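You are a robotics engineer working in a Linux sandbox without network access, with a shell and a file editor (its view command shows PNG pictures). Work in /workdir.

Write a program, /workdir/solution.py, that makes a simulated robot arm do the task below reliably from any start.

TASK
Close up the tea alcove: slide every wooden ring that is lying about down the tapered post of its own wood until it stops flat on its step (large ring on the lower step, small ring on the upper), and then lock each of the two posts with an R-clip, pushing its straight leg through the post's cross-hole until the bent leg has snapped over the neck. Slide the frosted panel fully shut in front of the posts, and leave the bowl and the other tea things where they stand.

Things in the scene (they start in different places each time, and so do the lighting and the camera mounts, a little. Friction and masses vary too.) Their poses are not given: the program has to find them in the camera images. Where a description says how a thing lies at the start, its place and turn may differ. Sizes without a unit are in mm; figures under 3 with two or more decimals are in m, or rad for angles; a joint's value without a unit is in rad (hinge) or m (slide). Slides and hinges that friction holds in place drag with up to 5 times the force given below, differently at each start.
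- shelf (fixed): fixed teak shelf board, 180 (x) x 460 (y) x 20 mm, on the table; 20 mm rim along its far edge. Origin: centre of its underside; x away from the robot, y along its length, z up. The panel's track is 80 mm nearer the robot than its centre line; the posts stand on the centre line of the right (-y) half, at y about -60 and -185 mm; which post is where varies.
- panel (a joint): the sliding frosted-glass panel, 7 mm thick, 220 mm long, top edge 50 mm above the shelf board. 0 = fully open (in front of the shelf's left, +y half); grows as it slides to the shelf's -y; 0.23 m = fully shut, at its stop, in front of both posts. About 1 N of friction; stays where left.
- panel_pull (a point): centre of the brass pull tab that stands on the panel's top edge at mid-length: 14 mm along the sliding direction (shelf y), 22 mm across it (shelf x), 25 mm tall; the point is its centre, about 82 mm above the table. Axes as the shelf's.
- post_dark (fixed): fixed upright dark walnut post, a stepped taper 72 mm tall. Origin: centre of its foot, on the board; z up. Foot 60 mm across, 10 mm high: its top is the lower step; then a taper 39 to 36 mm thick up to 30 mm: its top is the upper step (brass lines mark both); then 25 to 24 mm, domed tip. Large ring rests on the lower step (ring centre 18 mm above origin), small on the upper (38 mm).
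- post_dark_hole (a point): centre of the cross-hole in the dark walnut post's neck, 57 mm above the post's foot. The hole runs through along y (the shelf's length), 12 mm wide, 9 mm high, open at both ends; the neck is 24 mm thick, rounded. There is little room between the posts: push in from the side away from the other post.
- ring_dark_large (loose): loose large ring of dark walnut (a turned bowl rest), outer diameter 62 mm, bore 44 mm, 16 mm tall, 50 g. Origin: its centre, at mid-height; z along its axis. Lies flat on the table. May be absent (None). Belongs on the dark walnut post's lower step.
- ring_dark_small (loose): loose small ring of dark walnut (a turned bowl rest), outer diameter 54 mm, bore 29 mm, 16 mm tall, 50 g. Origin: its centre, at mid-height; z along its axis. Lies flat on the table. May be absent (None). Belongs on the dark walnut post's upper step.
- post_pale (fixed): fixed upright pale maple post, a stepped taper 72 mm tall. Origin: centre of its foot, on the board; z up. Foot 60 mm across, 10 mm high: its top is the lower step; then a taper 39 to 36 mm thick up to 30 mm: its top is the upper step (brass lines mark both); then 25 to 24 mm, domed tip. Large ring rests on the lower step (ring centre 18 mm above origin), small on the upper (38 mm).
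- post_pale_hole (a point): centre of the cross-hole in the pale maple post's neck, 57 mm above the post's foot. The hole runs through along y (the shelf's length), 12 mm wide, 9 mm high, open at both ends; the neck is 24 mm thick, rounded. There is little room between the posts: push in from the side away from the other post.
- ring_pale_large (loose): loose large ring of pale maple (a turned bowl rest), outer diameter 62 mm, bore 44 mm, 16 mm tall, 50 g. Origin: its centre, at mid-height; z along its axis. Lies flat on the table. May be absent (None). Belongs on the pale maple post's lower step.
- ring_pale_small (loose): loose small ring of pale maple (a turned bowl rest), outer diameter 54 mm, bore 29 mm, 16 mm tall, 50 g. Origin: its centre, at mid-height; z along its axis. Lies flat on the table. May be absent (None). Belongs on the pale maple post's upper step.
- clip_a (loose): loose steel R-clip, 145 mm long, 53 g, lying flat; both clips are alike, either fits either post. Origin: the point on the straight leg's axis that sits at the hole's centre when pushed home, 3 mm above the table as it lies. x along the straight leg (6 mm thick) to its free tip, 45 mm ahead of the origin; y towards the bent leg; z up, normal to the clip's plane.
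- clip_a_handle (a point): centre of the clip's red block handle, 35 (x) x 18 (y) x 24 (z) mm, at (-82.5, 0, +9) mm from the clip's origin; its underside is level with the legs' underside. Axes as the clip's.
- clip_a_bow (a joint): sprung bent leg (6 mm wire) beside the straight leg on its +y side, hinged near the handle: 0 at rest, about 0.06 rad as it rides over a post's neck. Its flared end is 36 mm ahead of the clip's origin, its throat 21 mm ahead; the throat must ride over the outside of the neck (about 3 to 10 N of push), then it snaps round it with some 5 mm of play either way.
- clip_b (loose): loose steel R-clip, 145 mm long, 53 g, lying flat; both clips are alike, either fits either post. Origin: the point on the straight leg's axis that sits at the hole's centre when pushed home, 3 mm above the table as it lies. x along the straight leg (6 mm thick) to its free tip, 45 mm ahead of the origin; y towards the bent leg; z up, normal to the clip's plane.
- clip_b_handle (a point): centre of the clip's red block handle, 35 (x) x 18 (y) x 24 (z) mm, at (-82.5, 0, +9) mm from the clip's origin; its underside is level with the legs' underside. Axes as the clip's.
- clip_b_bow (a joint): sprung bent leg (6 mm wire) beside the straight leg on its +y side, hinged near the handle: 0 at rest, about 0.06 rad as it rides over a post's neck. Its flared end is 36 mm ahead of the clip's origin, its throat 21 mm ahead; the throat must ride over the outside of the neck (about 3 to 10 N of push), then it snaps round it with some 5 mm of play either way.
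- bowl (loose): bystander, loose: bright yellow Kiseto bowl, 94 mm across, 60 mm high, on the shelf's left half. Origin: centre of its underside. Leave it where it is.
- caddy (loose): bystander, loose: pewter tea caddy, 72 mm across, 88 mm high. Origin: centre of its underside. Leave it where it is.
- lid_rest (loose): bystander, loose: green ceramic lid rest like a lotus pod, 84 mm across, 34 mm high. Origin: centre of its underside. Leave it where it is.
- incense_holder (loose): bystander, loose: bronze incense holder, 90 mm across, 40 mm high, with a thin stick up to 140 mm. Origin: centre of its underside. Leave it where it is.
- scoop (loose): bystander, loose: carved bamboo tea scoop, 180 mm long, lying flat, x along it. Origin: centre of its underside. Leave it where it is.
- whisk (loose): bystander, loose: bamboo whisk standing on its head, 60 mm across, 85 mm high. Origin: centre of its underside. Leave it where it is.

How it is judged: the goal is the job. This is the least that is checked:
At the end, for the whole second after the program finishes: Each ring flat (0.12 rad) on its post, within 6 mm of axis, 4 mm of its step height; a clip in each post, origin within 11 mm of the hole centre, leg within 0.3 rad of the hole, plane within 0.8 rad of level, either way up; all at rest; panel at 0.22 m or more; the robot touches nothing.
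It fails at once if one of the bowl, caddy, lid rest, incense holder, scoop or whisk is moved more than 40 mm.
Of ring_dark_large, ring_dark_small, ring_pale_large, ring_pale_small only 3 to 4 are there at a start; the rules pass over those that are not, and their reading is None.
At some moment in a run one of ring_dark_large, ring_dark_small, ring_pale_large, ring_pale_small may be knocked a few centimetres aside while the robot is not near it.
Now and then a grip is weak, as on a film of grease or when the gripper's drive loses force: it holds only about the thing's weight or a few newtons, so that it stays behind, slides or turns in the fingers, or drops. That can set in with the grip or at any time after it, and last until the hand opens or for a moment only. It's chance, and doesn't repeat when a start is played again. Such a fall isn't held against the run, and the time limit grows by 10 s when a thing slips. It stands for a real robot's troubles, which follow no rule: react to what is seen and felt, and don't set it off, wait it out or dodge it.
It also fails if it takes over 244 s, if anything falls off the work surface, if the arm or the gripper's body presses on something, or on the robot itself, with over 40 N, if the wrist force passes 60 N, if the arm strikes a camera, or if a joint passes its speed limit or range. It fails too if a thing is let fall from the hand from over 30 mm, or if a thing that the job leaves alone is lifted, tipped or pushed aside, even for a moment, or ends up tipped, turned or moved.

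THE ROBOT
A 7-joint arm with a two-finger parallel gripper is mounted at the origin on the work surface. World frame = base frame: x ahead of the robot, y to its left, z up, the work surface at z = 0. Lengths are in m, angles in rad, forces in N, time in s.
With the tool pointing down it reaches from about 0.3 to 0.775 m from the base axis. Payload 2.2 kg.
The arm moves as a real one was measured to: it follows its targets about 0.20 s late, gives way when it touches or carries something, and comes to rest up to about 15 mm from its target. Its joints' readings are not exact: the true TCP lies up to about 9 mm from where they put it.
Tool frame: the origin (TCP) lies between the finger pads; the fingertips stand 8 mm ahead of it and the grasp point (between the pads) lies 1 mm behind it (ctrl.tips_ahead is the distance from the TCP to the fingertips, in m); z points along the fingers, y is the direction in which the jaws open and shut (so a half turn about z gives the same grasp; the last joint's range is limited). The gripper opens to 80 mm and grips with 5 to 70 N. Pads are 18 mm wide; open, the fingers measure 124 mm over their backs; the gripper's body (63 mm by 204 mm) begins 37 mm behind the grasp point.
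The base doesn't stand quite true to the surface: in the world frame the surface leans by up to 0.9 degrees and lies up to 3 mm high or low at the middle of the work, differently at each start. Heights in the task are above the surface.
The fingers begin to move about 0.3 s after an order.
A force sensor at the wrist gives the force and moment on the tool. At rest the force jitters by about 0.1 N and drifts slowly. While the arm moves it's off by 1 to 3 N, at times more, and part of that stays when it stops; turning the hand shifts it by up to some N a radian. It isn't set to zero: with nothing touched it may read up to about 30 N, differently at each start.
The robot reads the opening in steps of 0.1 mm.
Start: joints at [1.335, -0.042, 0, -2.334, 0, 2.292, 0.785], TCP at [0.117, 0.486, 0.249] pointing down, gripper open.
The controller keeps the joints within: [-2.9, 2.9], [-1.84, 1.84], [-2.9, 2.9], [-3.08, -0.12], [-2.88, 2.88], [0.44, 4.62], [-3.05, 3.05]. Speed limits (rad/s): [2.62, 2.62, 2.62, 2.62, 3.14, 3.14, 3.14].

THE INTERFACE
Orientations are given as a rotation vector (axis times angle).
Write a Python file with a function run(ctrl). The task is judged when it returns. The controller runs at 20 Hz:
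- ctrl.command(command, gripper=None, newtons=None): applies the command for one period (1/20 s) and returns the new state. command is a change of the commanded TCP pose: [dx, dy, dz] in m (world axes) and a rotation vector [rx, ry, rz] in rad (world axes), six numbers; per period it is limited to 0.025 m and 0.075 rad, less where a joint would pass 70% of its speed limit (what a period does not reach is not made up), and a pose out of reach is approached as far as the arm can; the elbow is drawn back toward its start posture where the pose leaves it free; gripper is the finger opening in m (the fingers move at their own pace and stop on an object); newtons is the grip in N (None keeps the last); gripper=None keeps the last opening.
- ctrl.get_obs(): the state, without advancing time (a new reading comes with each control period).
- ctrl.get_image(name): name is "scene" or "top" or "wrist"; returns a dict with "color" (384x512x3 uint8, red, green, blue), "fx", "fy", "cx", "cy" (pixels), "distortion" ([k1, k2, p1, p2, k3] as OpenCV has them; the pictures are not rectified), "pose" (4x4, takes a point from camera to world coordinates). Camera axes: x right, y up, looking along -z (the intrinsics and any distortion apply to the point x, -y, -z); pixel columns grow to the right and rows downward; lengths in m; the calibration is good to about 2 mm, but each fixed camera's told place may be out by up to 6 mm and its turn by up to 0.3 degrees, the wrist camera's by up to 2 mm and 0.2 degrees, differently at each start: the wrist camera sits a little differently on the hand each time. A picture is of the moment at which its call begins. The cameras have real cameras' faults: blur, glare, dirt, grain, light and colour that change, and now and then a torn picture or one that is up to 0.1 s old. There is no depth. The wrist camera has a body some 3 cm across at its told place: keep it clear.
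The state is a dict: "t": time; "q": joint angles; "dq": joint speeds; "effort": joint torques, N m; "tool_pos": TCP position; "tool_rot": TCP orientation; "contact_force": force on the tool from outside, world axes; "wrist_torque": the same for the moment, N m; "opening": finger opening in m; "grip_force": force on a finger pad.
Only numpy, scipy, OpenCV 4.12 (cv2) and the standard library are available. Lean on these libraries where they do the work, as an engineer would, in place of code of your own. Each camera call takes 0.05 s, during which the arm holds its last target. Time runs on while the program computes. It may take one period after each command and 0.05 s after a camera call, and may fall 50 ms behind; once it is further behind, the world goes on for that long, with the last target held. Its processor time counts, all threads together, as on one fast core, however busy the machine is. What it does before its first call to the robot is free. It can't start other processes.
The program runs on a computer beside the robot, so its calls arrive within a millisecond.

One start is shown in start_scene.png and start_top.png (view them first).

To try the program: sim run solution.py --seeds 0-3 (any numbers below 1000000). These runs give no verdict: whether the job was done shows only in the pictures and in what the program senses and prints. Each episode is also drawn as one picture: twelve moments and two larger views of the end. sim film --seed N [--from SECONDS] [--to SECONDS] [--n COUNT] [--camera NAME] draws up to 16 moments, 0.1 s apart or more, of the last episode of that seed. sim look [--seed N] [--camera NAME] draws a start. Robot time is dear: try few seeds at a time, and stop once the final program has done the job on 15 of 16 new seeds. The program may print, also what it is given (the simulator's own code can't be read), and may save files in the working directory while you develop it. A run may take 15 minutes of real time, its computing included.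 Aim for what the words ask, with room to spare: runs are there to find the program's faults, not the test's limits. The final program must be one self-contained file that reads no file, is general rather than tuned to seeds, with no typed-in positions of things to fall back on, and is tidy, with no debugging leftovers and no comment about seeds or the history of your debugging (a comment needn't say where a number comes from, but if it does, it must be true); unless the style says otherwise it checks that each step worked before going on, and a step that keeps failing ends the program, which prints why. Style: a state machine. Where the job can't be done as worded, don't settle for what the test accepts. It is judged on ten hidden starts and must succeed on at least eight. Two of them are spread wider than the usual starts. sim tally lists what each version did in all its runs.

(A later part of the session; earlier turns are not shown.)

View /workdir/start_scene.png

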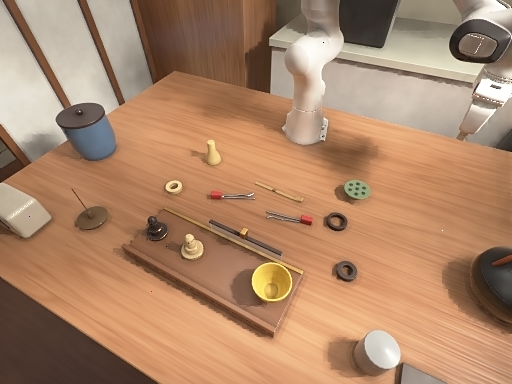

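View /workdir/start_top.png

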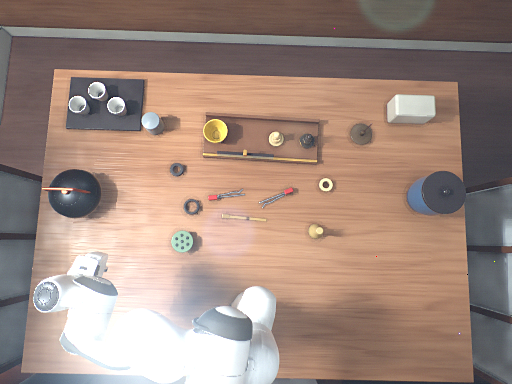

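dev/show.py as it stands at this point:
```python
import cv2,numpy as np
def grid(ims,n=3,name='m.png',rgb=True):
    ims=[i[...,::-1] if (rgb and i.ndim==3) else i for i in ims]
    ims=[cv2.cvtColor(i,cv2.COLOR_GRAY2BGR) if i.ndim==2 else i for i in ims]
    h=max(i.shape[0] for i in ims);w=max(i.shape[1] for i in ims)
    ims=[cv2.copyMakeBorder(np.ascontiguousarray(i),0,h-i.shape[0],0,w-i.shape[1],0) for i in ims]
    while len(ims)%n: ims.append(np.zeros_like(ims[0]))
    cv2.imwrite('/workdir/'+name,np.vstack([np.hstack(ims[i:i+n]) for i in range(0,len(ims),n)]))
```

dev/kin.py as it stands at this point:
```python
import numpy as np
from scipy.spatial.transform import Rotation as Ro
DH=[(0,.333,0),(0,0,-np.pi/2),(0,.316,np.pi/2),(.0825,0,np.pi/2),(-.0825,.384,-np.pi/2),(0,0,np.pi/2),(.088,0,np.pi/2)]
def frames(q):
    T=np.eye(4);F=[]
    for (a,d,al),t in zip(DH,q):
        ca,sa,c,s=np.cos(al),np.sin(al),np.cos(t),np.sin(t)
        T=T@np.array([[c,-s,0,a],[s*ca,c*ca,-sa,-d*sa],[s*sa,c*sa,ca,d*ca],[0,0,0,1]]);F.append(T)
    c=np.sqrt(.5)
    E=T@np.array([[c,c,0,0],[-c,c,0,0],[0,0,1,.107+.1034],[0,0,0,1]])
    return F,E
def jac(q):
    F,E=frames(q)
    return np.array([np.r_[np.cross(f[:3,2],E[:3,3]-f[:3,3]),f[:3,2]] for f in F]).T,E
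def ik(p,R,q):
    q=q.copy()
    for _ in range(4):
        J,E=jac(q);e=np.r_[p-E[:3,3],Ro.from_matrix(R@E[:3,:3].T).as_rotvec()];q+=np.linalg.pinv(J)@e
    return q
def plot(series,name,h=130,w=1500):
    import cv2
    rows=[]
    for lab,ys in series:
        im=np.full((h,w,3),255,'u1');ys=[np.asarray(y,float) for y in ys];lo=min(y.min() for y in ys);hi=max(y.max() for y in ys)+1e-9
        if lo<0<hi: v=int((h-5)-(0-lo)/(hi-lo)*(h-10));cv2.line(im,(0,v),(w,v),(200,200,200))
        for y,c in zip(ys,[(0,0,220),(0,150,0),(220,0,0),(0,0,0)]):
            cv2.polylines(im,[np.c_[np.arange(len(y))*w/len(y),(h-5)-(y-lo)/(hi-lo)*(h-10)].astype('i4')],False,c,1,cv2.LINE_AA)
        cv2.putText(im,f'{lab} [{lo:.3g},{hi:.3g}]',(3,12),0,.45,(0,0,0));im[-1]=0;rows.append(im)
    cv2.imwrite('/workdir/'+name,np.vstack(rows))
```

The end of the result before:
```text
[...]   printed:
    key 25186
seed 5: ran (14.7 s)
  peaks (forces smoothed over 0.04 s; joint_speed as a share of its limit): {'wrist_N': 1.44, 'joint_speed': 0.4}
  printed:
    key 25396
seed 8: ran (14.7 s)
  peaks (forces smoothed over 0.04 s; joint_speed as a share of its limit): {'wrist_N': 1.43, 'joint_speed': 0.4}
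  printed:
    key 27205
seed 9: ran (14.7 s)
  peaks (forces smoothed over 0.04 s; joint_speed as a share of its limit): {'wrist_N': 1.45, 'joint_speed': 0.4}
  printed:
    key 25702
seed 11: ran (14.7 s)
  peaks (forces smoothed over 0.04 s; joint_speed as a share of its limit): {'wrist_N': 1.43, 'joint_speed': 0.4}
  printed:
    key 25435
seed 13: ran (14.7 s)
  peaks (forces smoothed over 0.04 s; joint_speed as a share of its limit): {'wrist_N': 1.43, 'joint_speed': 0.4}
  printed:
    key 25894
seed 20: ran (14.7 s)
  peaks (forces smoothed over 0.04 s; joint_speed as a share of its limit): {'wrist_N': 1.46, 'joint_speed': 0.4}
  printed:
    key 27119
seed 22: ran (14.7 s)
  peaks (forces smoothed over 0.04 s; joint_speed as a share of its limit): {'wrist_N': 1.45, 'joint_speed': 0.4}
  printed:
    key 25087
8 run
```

```bash
cd /workdir/dev; cat > a7.py <<'E'
import pickle;from show import *;from kin import plot
K={0:25186,5:25396,8:27205,9:25702,11:25435,13:25894,20:27119,22:25087}
O=[];S=[];C=[]
for s,k in K.items():
    D=pickle.load(open(f'data/survey_{k}.pkl','rb'))
    O+=[cv2.resize(i,None,fx=.75,fy=.75,interpolation=cv2.INTER_AREA) for i in [D['scene'][0]['color']]+[w[0]['color'] for w in D['wrist'][:3]]]
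    C+=[D['wrist'][4][0]['color']]
    if s in(0,9,20):
        e=np.array([l[1] for l in D['log']])*1e3;S+=[('p',e[:,:3].T.clip(-6,6)),('r',e[:,3:].T.clip(-30,30))]
grid(O[:16],4);grid(O[16:],4,'m2.png');grid(C,3,'m3.png');plot(S,'m4.png')
E
python3 a7.py
```

View /workdir/m.png

View /workdir/m2.png

View /workdir/m3.png

View /workdir/m4.png

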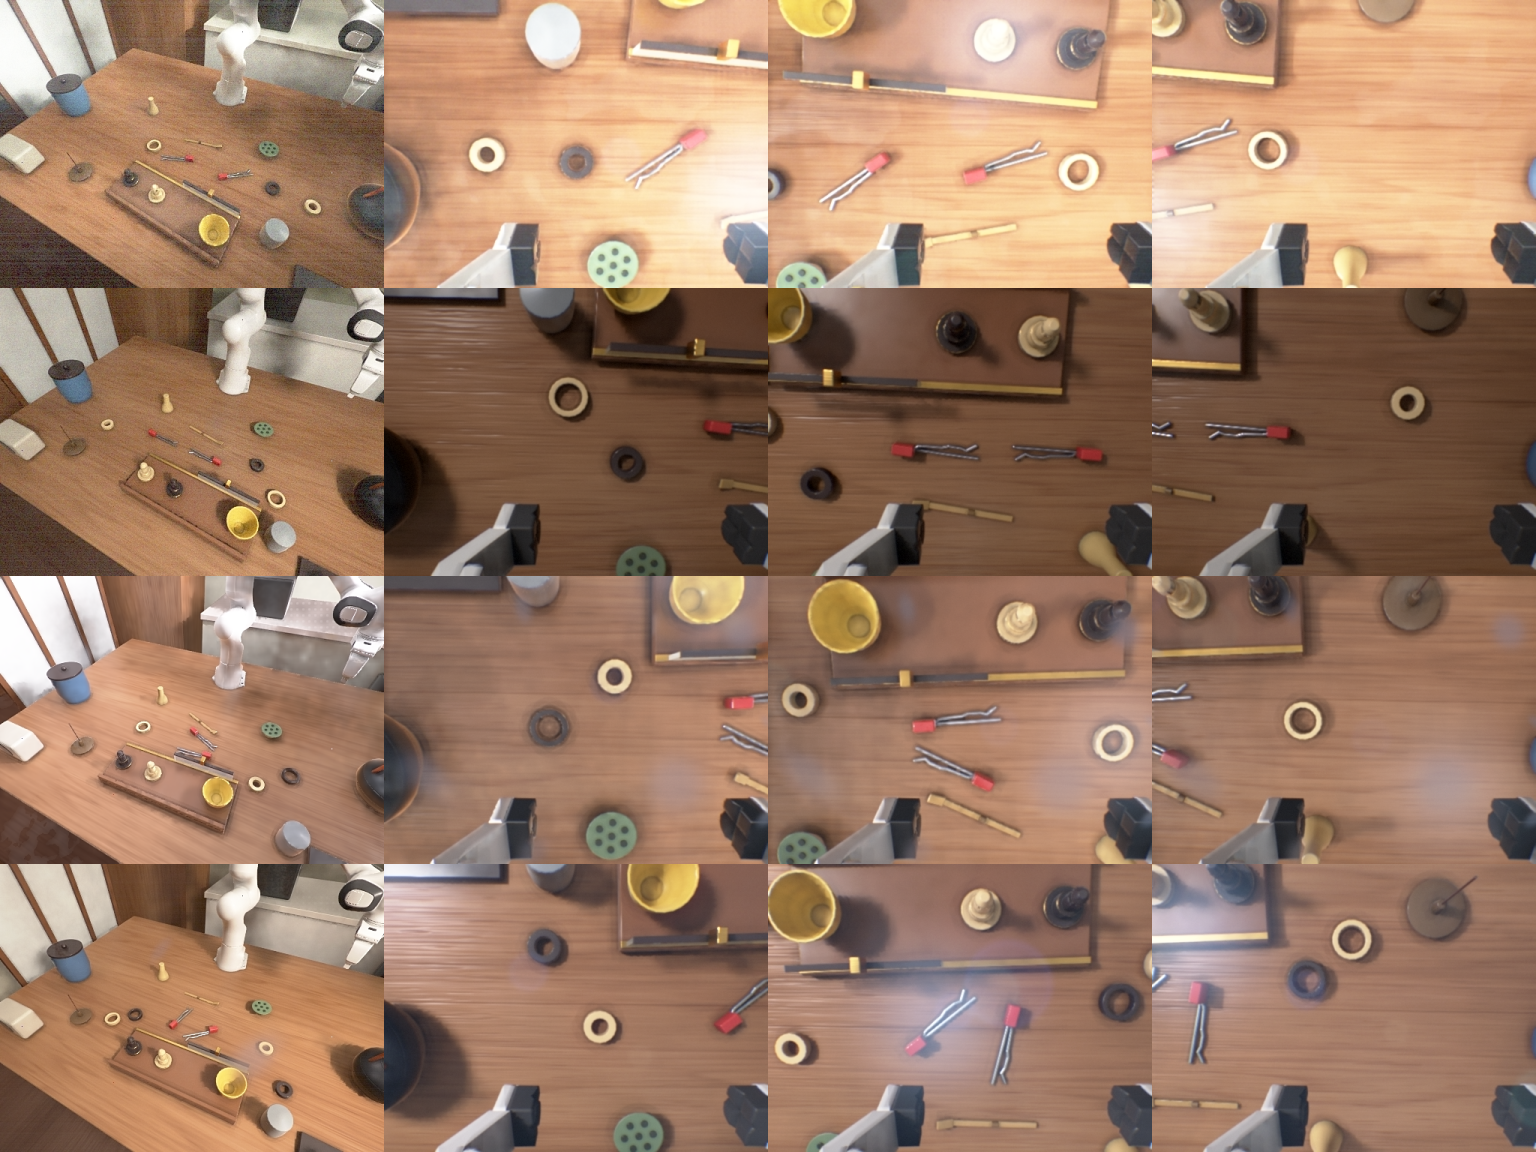

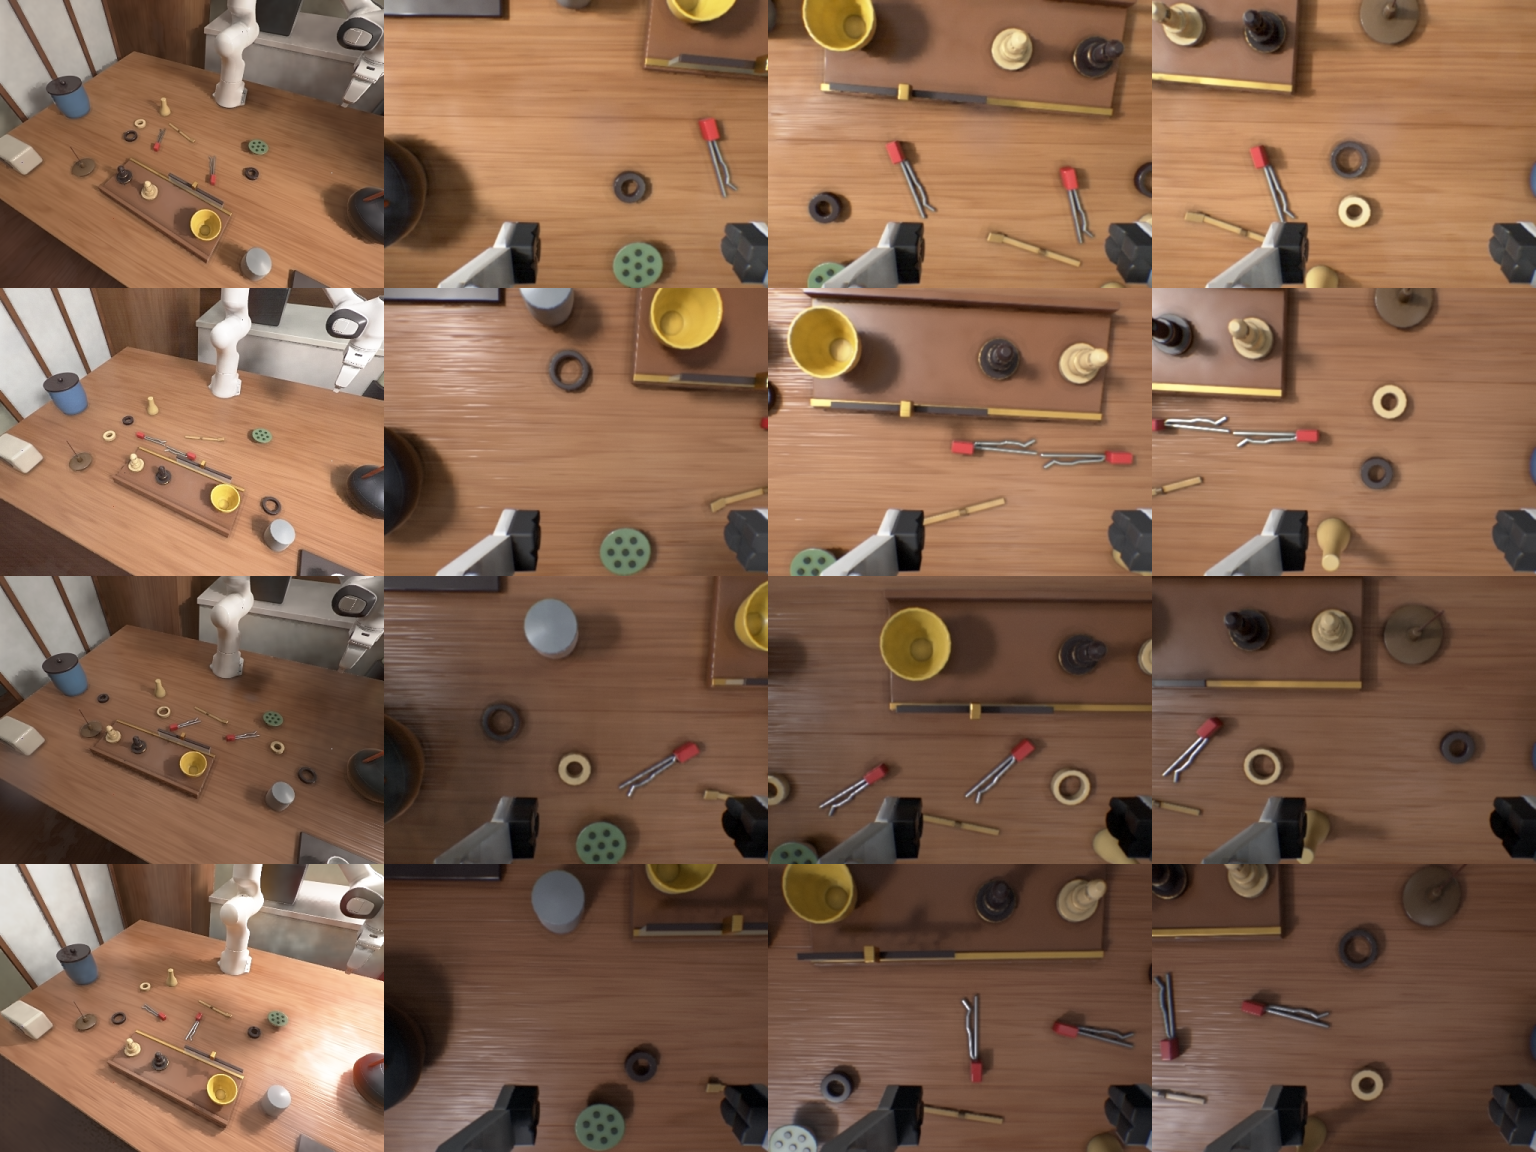

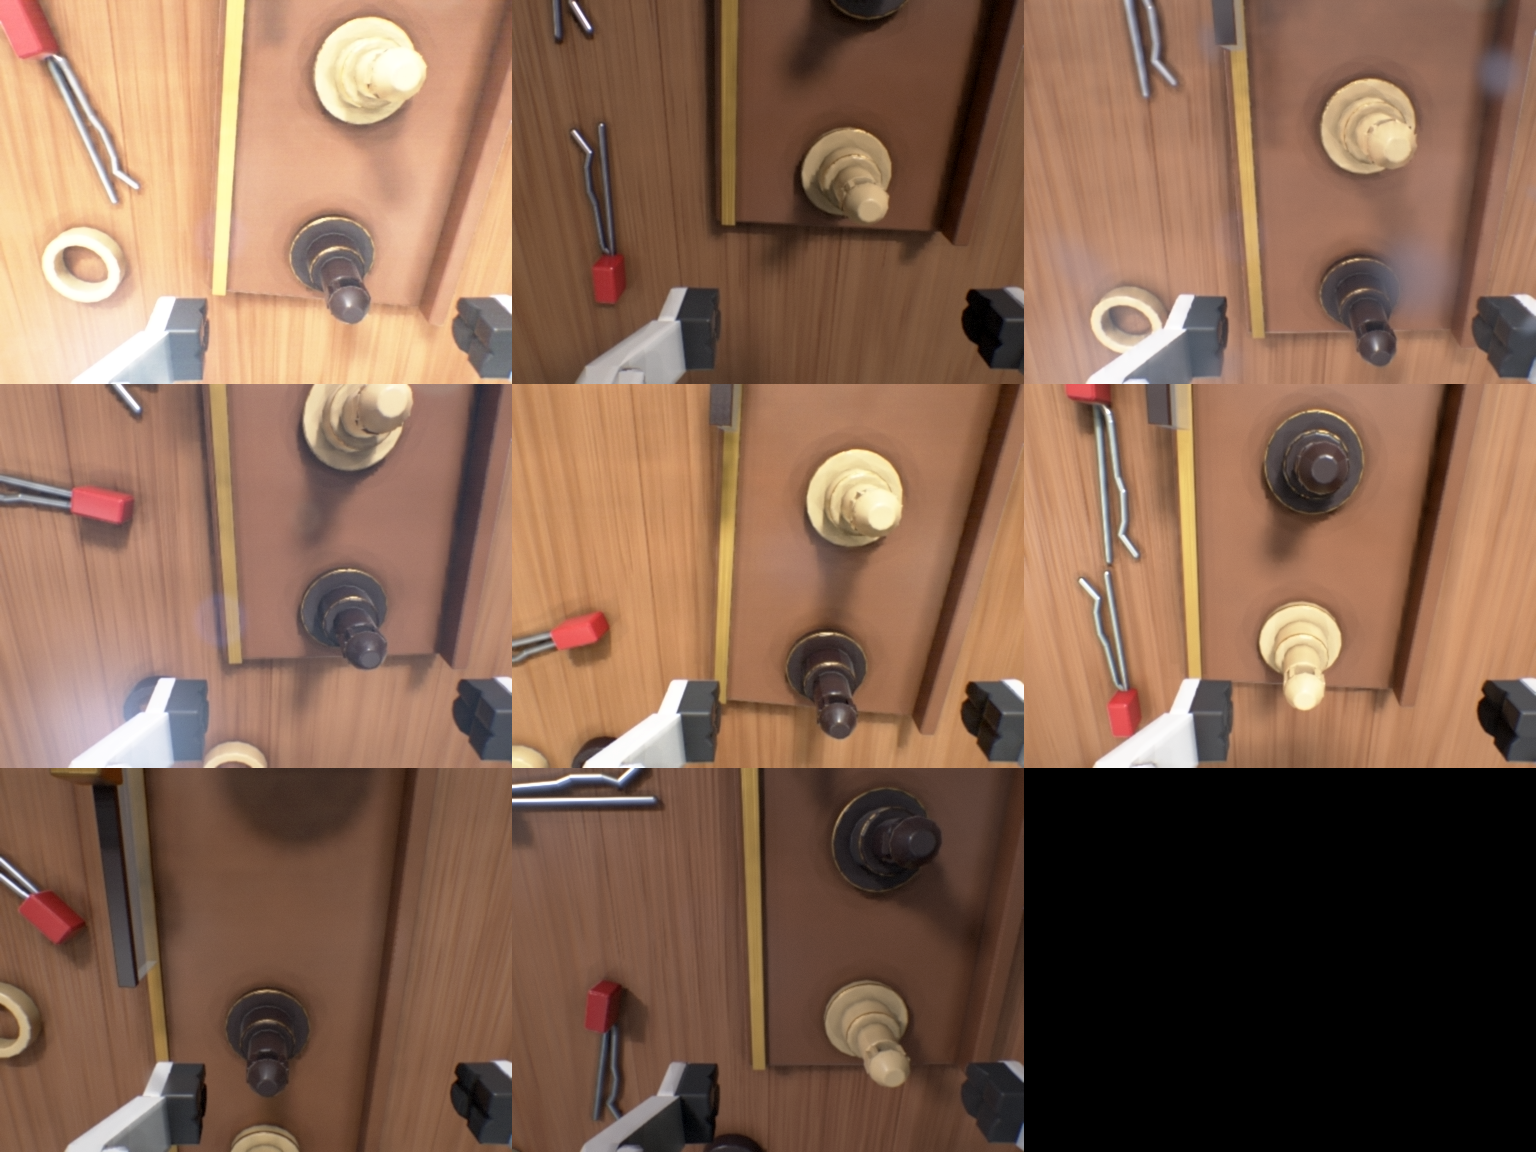

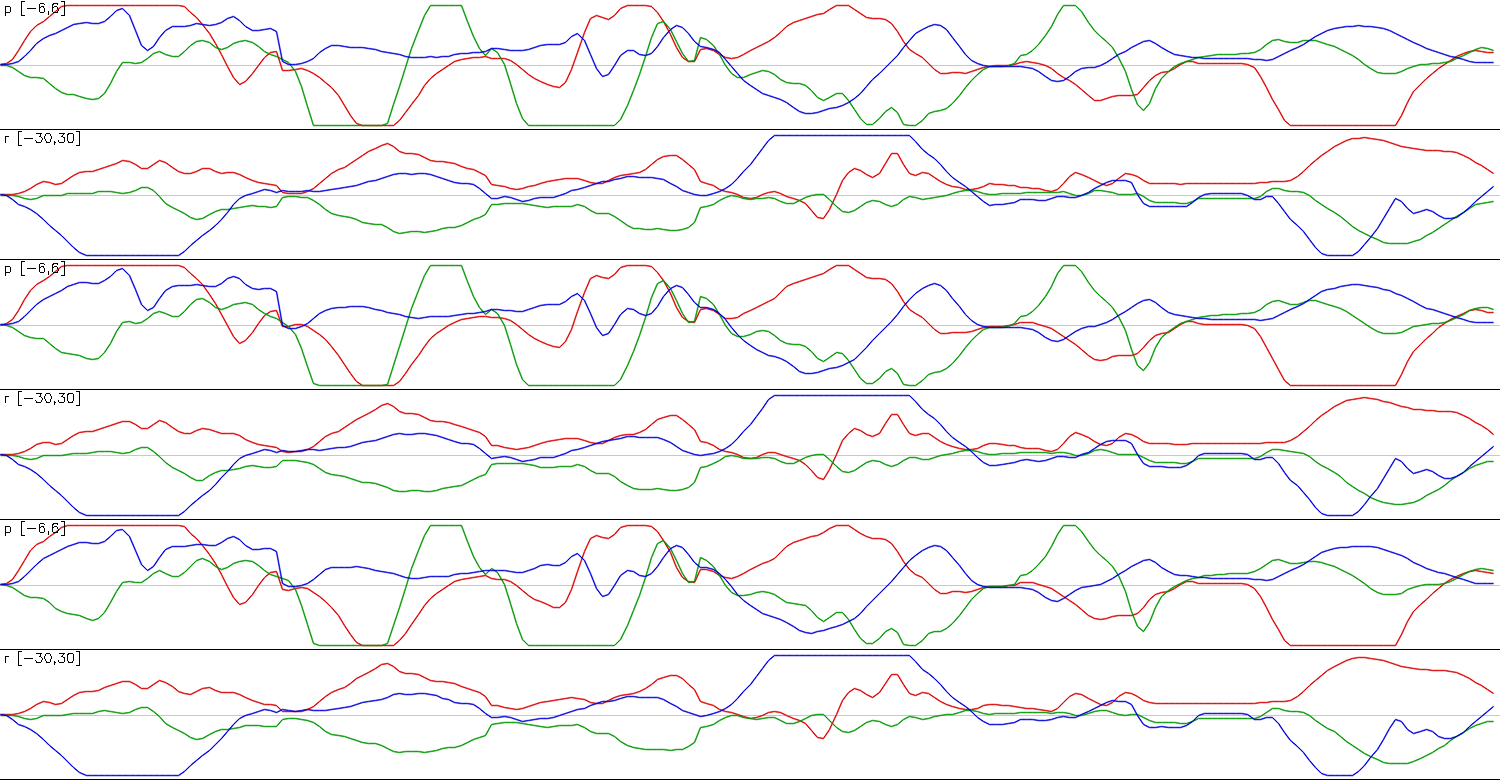

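```bash
cd /workdir/dev; cat > a8.py <<'E'
import pickle;from show import *
K={0:25186,5:25396,8:27205,9:25702,11:25435,13:25894,20:27119,22:25087}
O=[];C=[]
def f(i):
    i=cv2.GaussianBlur(i.astype('f4'),(0,0),.8);l=np.log(i+8);c=l[...,0]-l[...,1]
    s=cv2.resize((c*200+40).clip(0,255).astype('u1'),None,fx=.25,fy=.25,interpolation=cv2.INTER_AREA)
    b=(cv2.resize(cv2.medianBlur(s,41),c.shape[::-1]).astype('f4')-40)/200
    return ((1-c/np.maximum(b,.08))*128+100).clip(0,255).astype('u1')
for s,k in K.items():
    D=pickle.load(open(f'data/survey_{k}.pkl','rb'))
    if s in (0,5,9,11): O+=[cv2.resize(f(np.mean([x['color'] for x in i],0)),None,fx=.75,fy=.75,interpolation=cv2.INTER_AREA) for i in [D['top'],D['scene']]+D['wrist'][1:3]]
    C+=[f(D['wrist'][4][0]['color'])]
grid(O,4);grid(C,3,'m3.png')
D=pickle.load(open(f'data/survey_{K[13]}.pkl','rb'));E=pickle.load(open(f'data/survey_{K[11]}.pkl','rb'))
grid([cv2.resize(i,None,fx=4,fy=4,interpolation=cv2.INTER_CUBIC) for i in [D['wrist'][4][0]['color'][10:340,210:380],E['wrist'][4][0]['color'][40:370,240:410]]],2,'m2.png')
E
python3 a8.py
```

View /workdir/m.png

View /workdir/m3.png

View /workdir/m2.png

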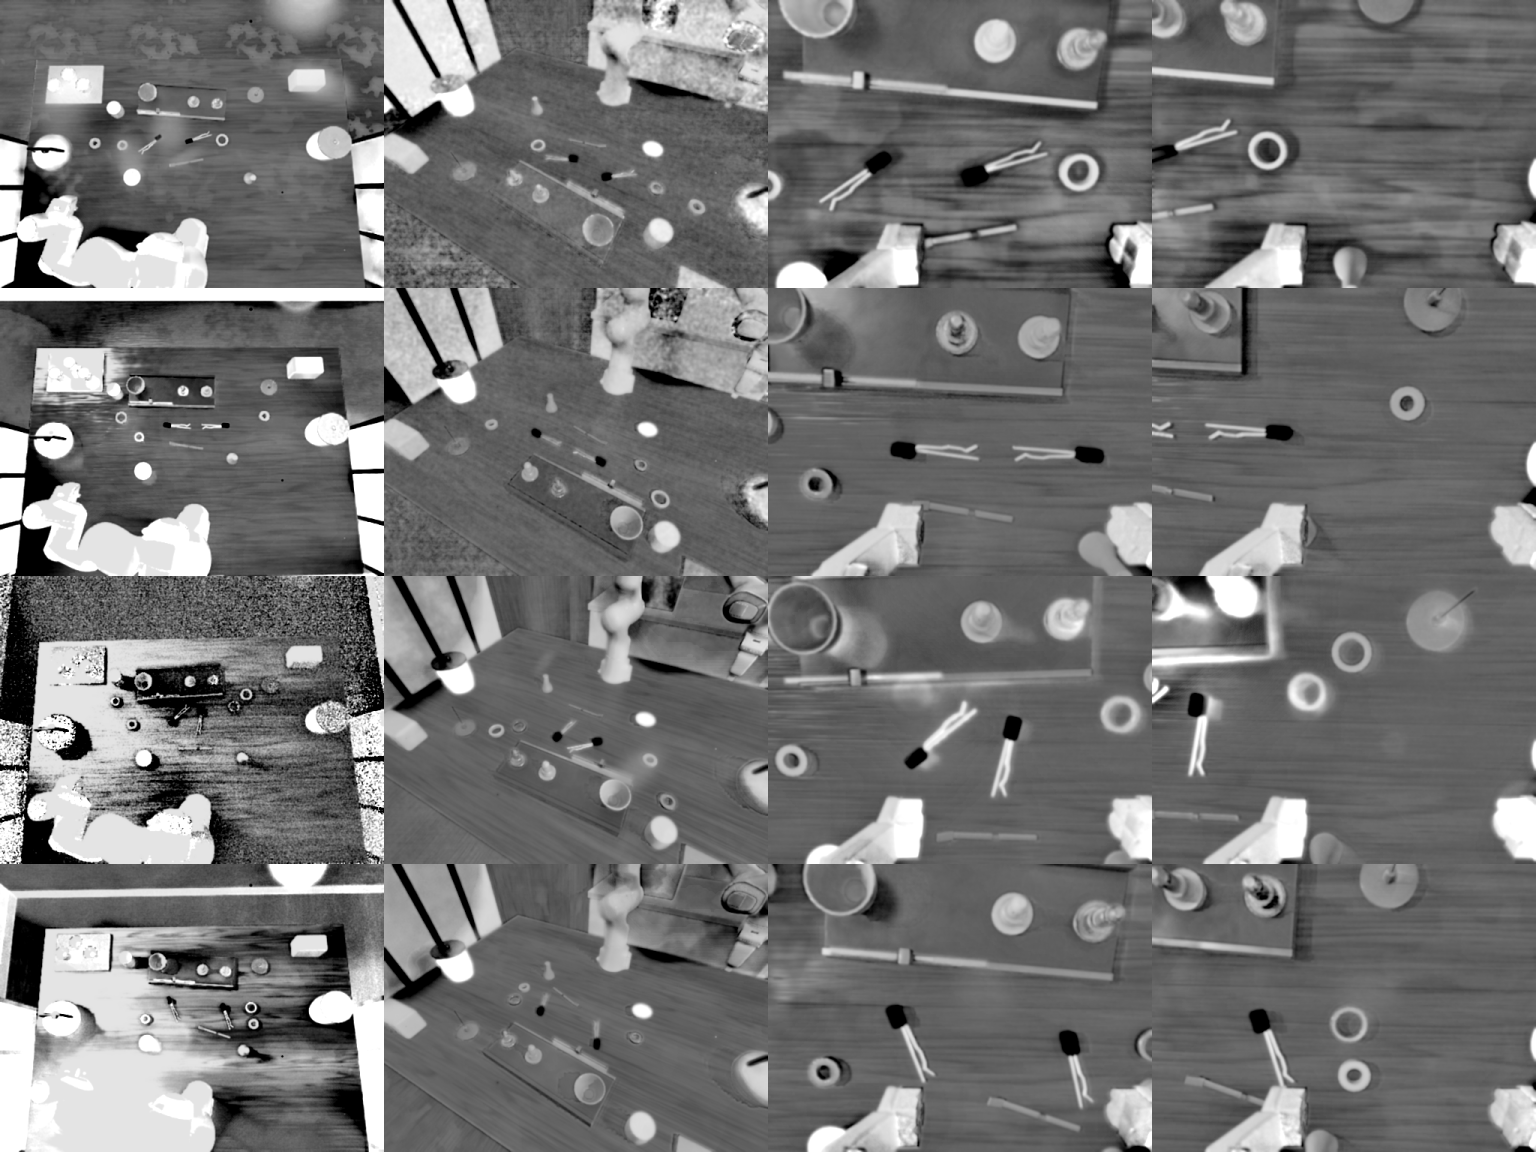

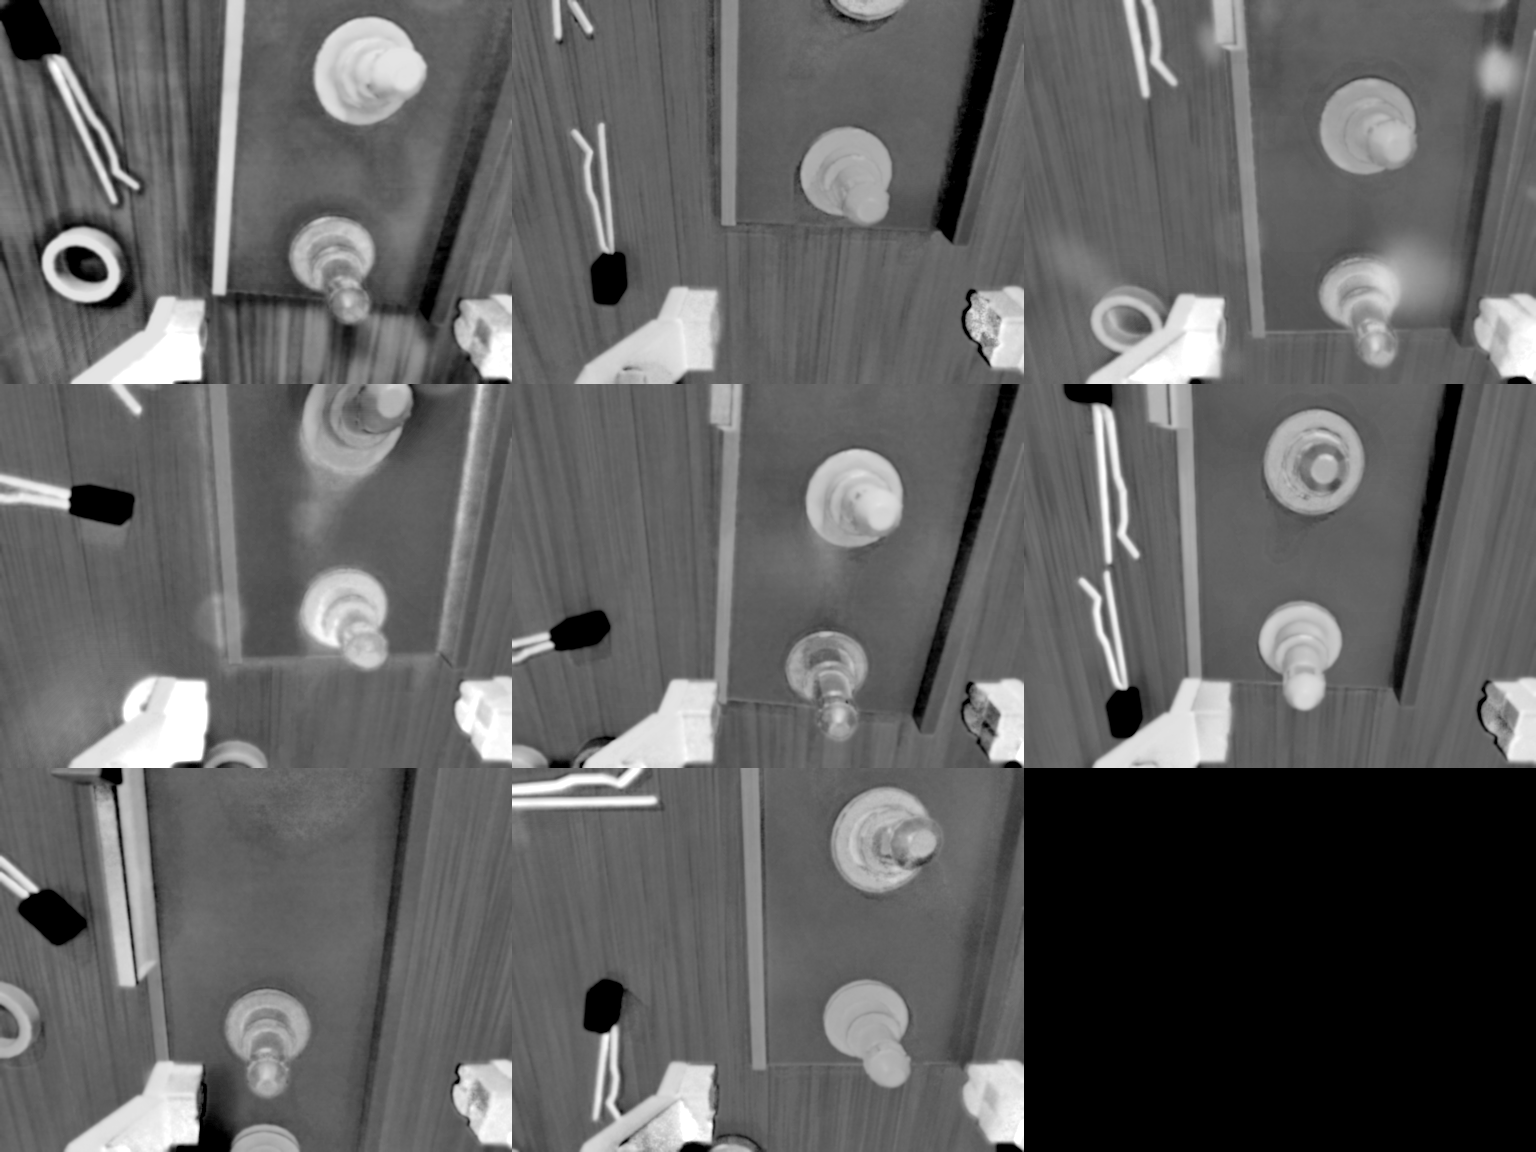

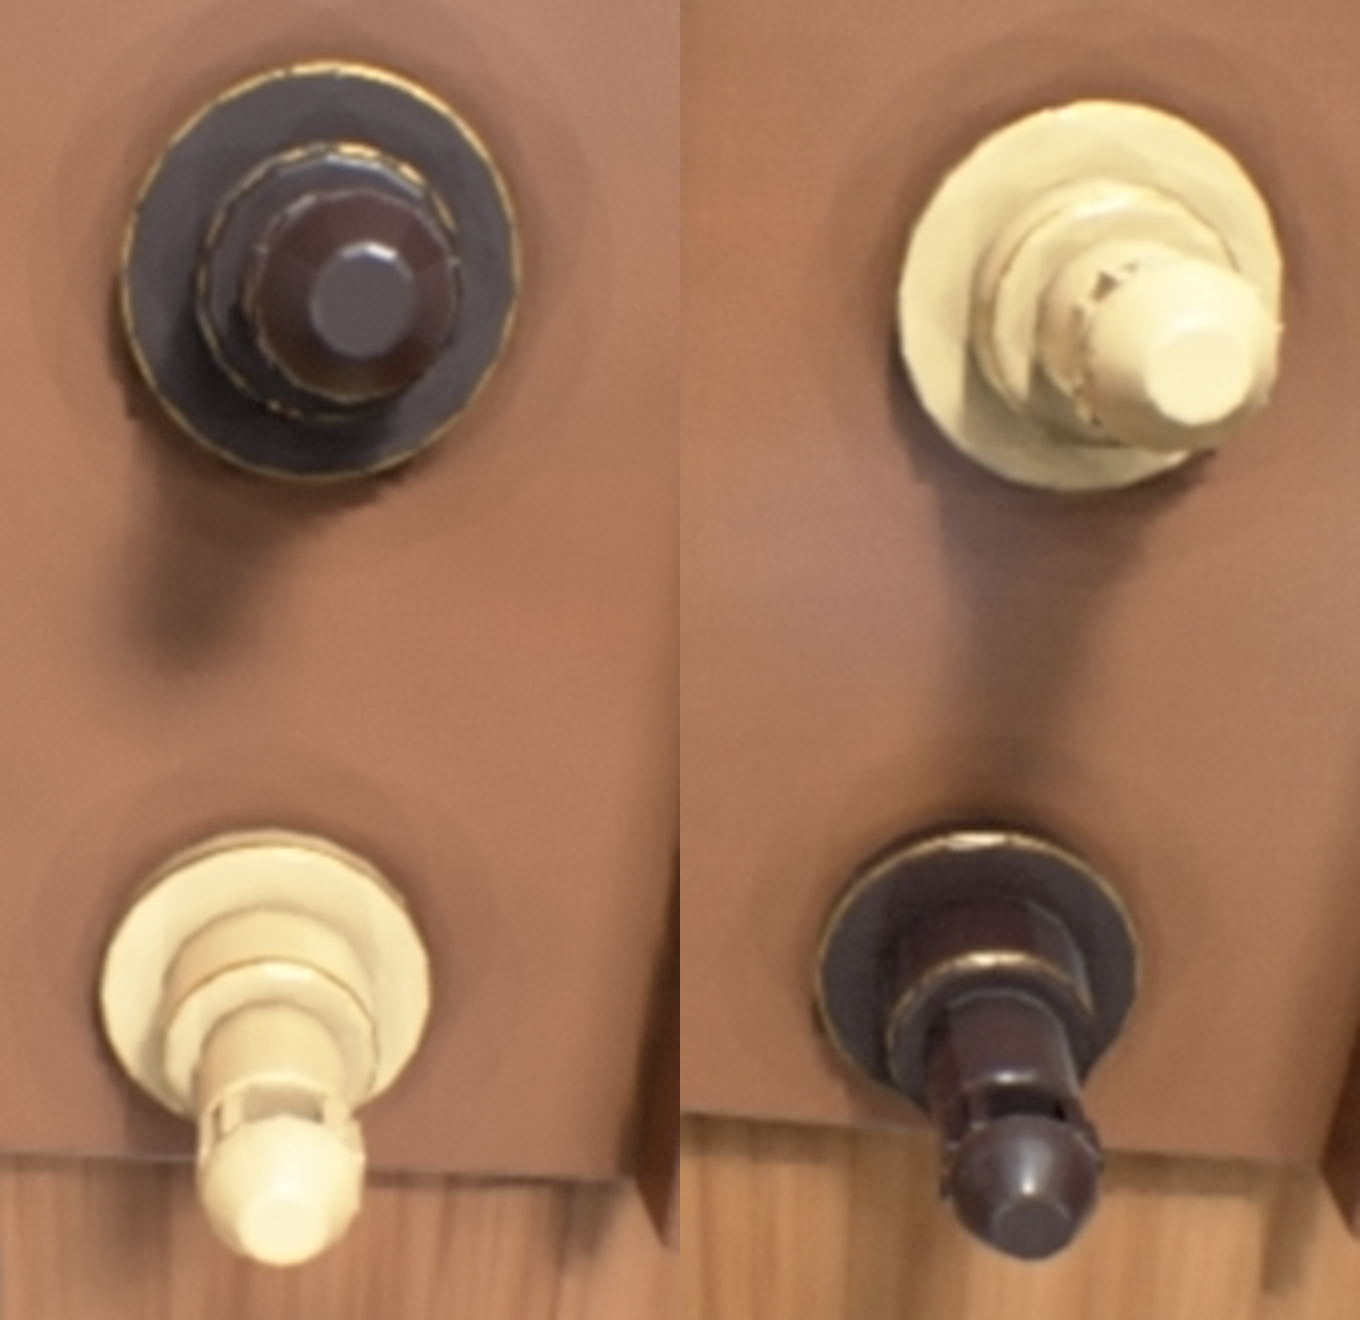

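```bash
cd /workdir/dev; cat > a9.py <<'E'
import pickle;from show import *
def proj(im,P):
    T=im['pose'];c=(P-T[:3,3])@T[:3,:3];x=c[...,0]/-c[...,2];y=c[...,1]/c[...,2];r=x*x+y*y;k=im['distortion'];d=1+k[0]*r+k[1]*r*r
    return np.stack([im['fx']*x*d+im['cx'],im['fy']*y*d+im['cy']],-1)
def rect(im,z,x0,y0,res=.000125,w=1500,h=400):
    X,Y=np.meshgrid(x0-np.arange(h)*res,y0-np.arange(w)*res,indexing='ij')
    uv=proj(im,np.stack([X,Y,X*0+z],-1)).astype('f4');r=cv2.remap(im['color'],uv,None,cv2.INTER_CUBIC)
    r[::80,::4]=255;r[::4,::80]=255;return r
_,A=pickle.load(open('data/probe_0.pkl','rb'));_,B=pickle.load(open('data/probe2.pkl','rb'))
W=[im for n,im,o in A if n=='wrist'][1::2]
grid([rect(W[2],.006,.475,-.08),rect(W[7],.006,.475,-.08),rect(B[11][1],.006,.475,-.08)],1)
print(B[11][2]['tool_pos'],B[12][2]['tool_pos'])
E
python3 a9.py
```

View /workdir/m.png

```text
[ 0.45102634 -0.11012721  0.01396958] [ 0.45119029 -0.11000375  0.01410215]
```

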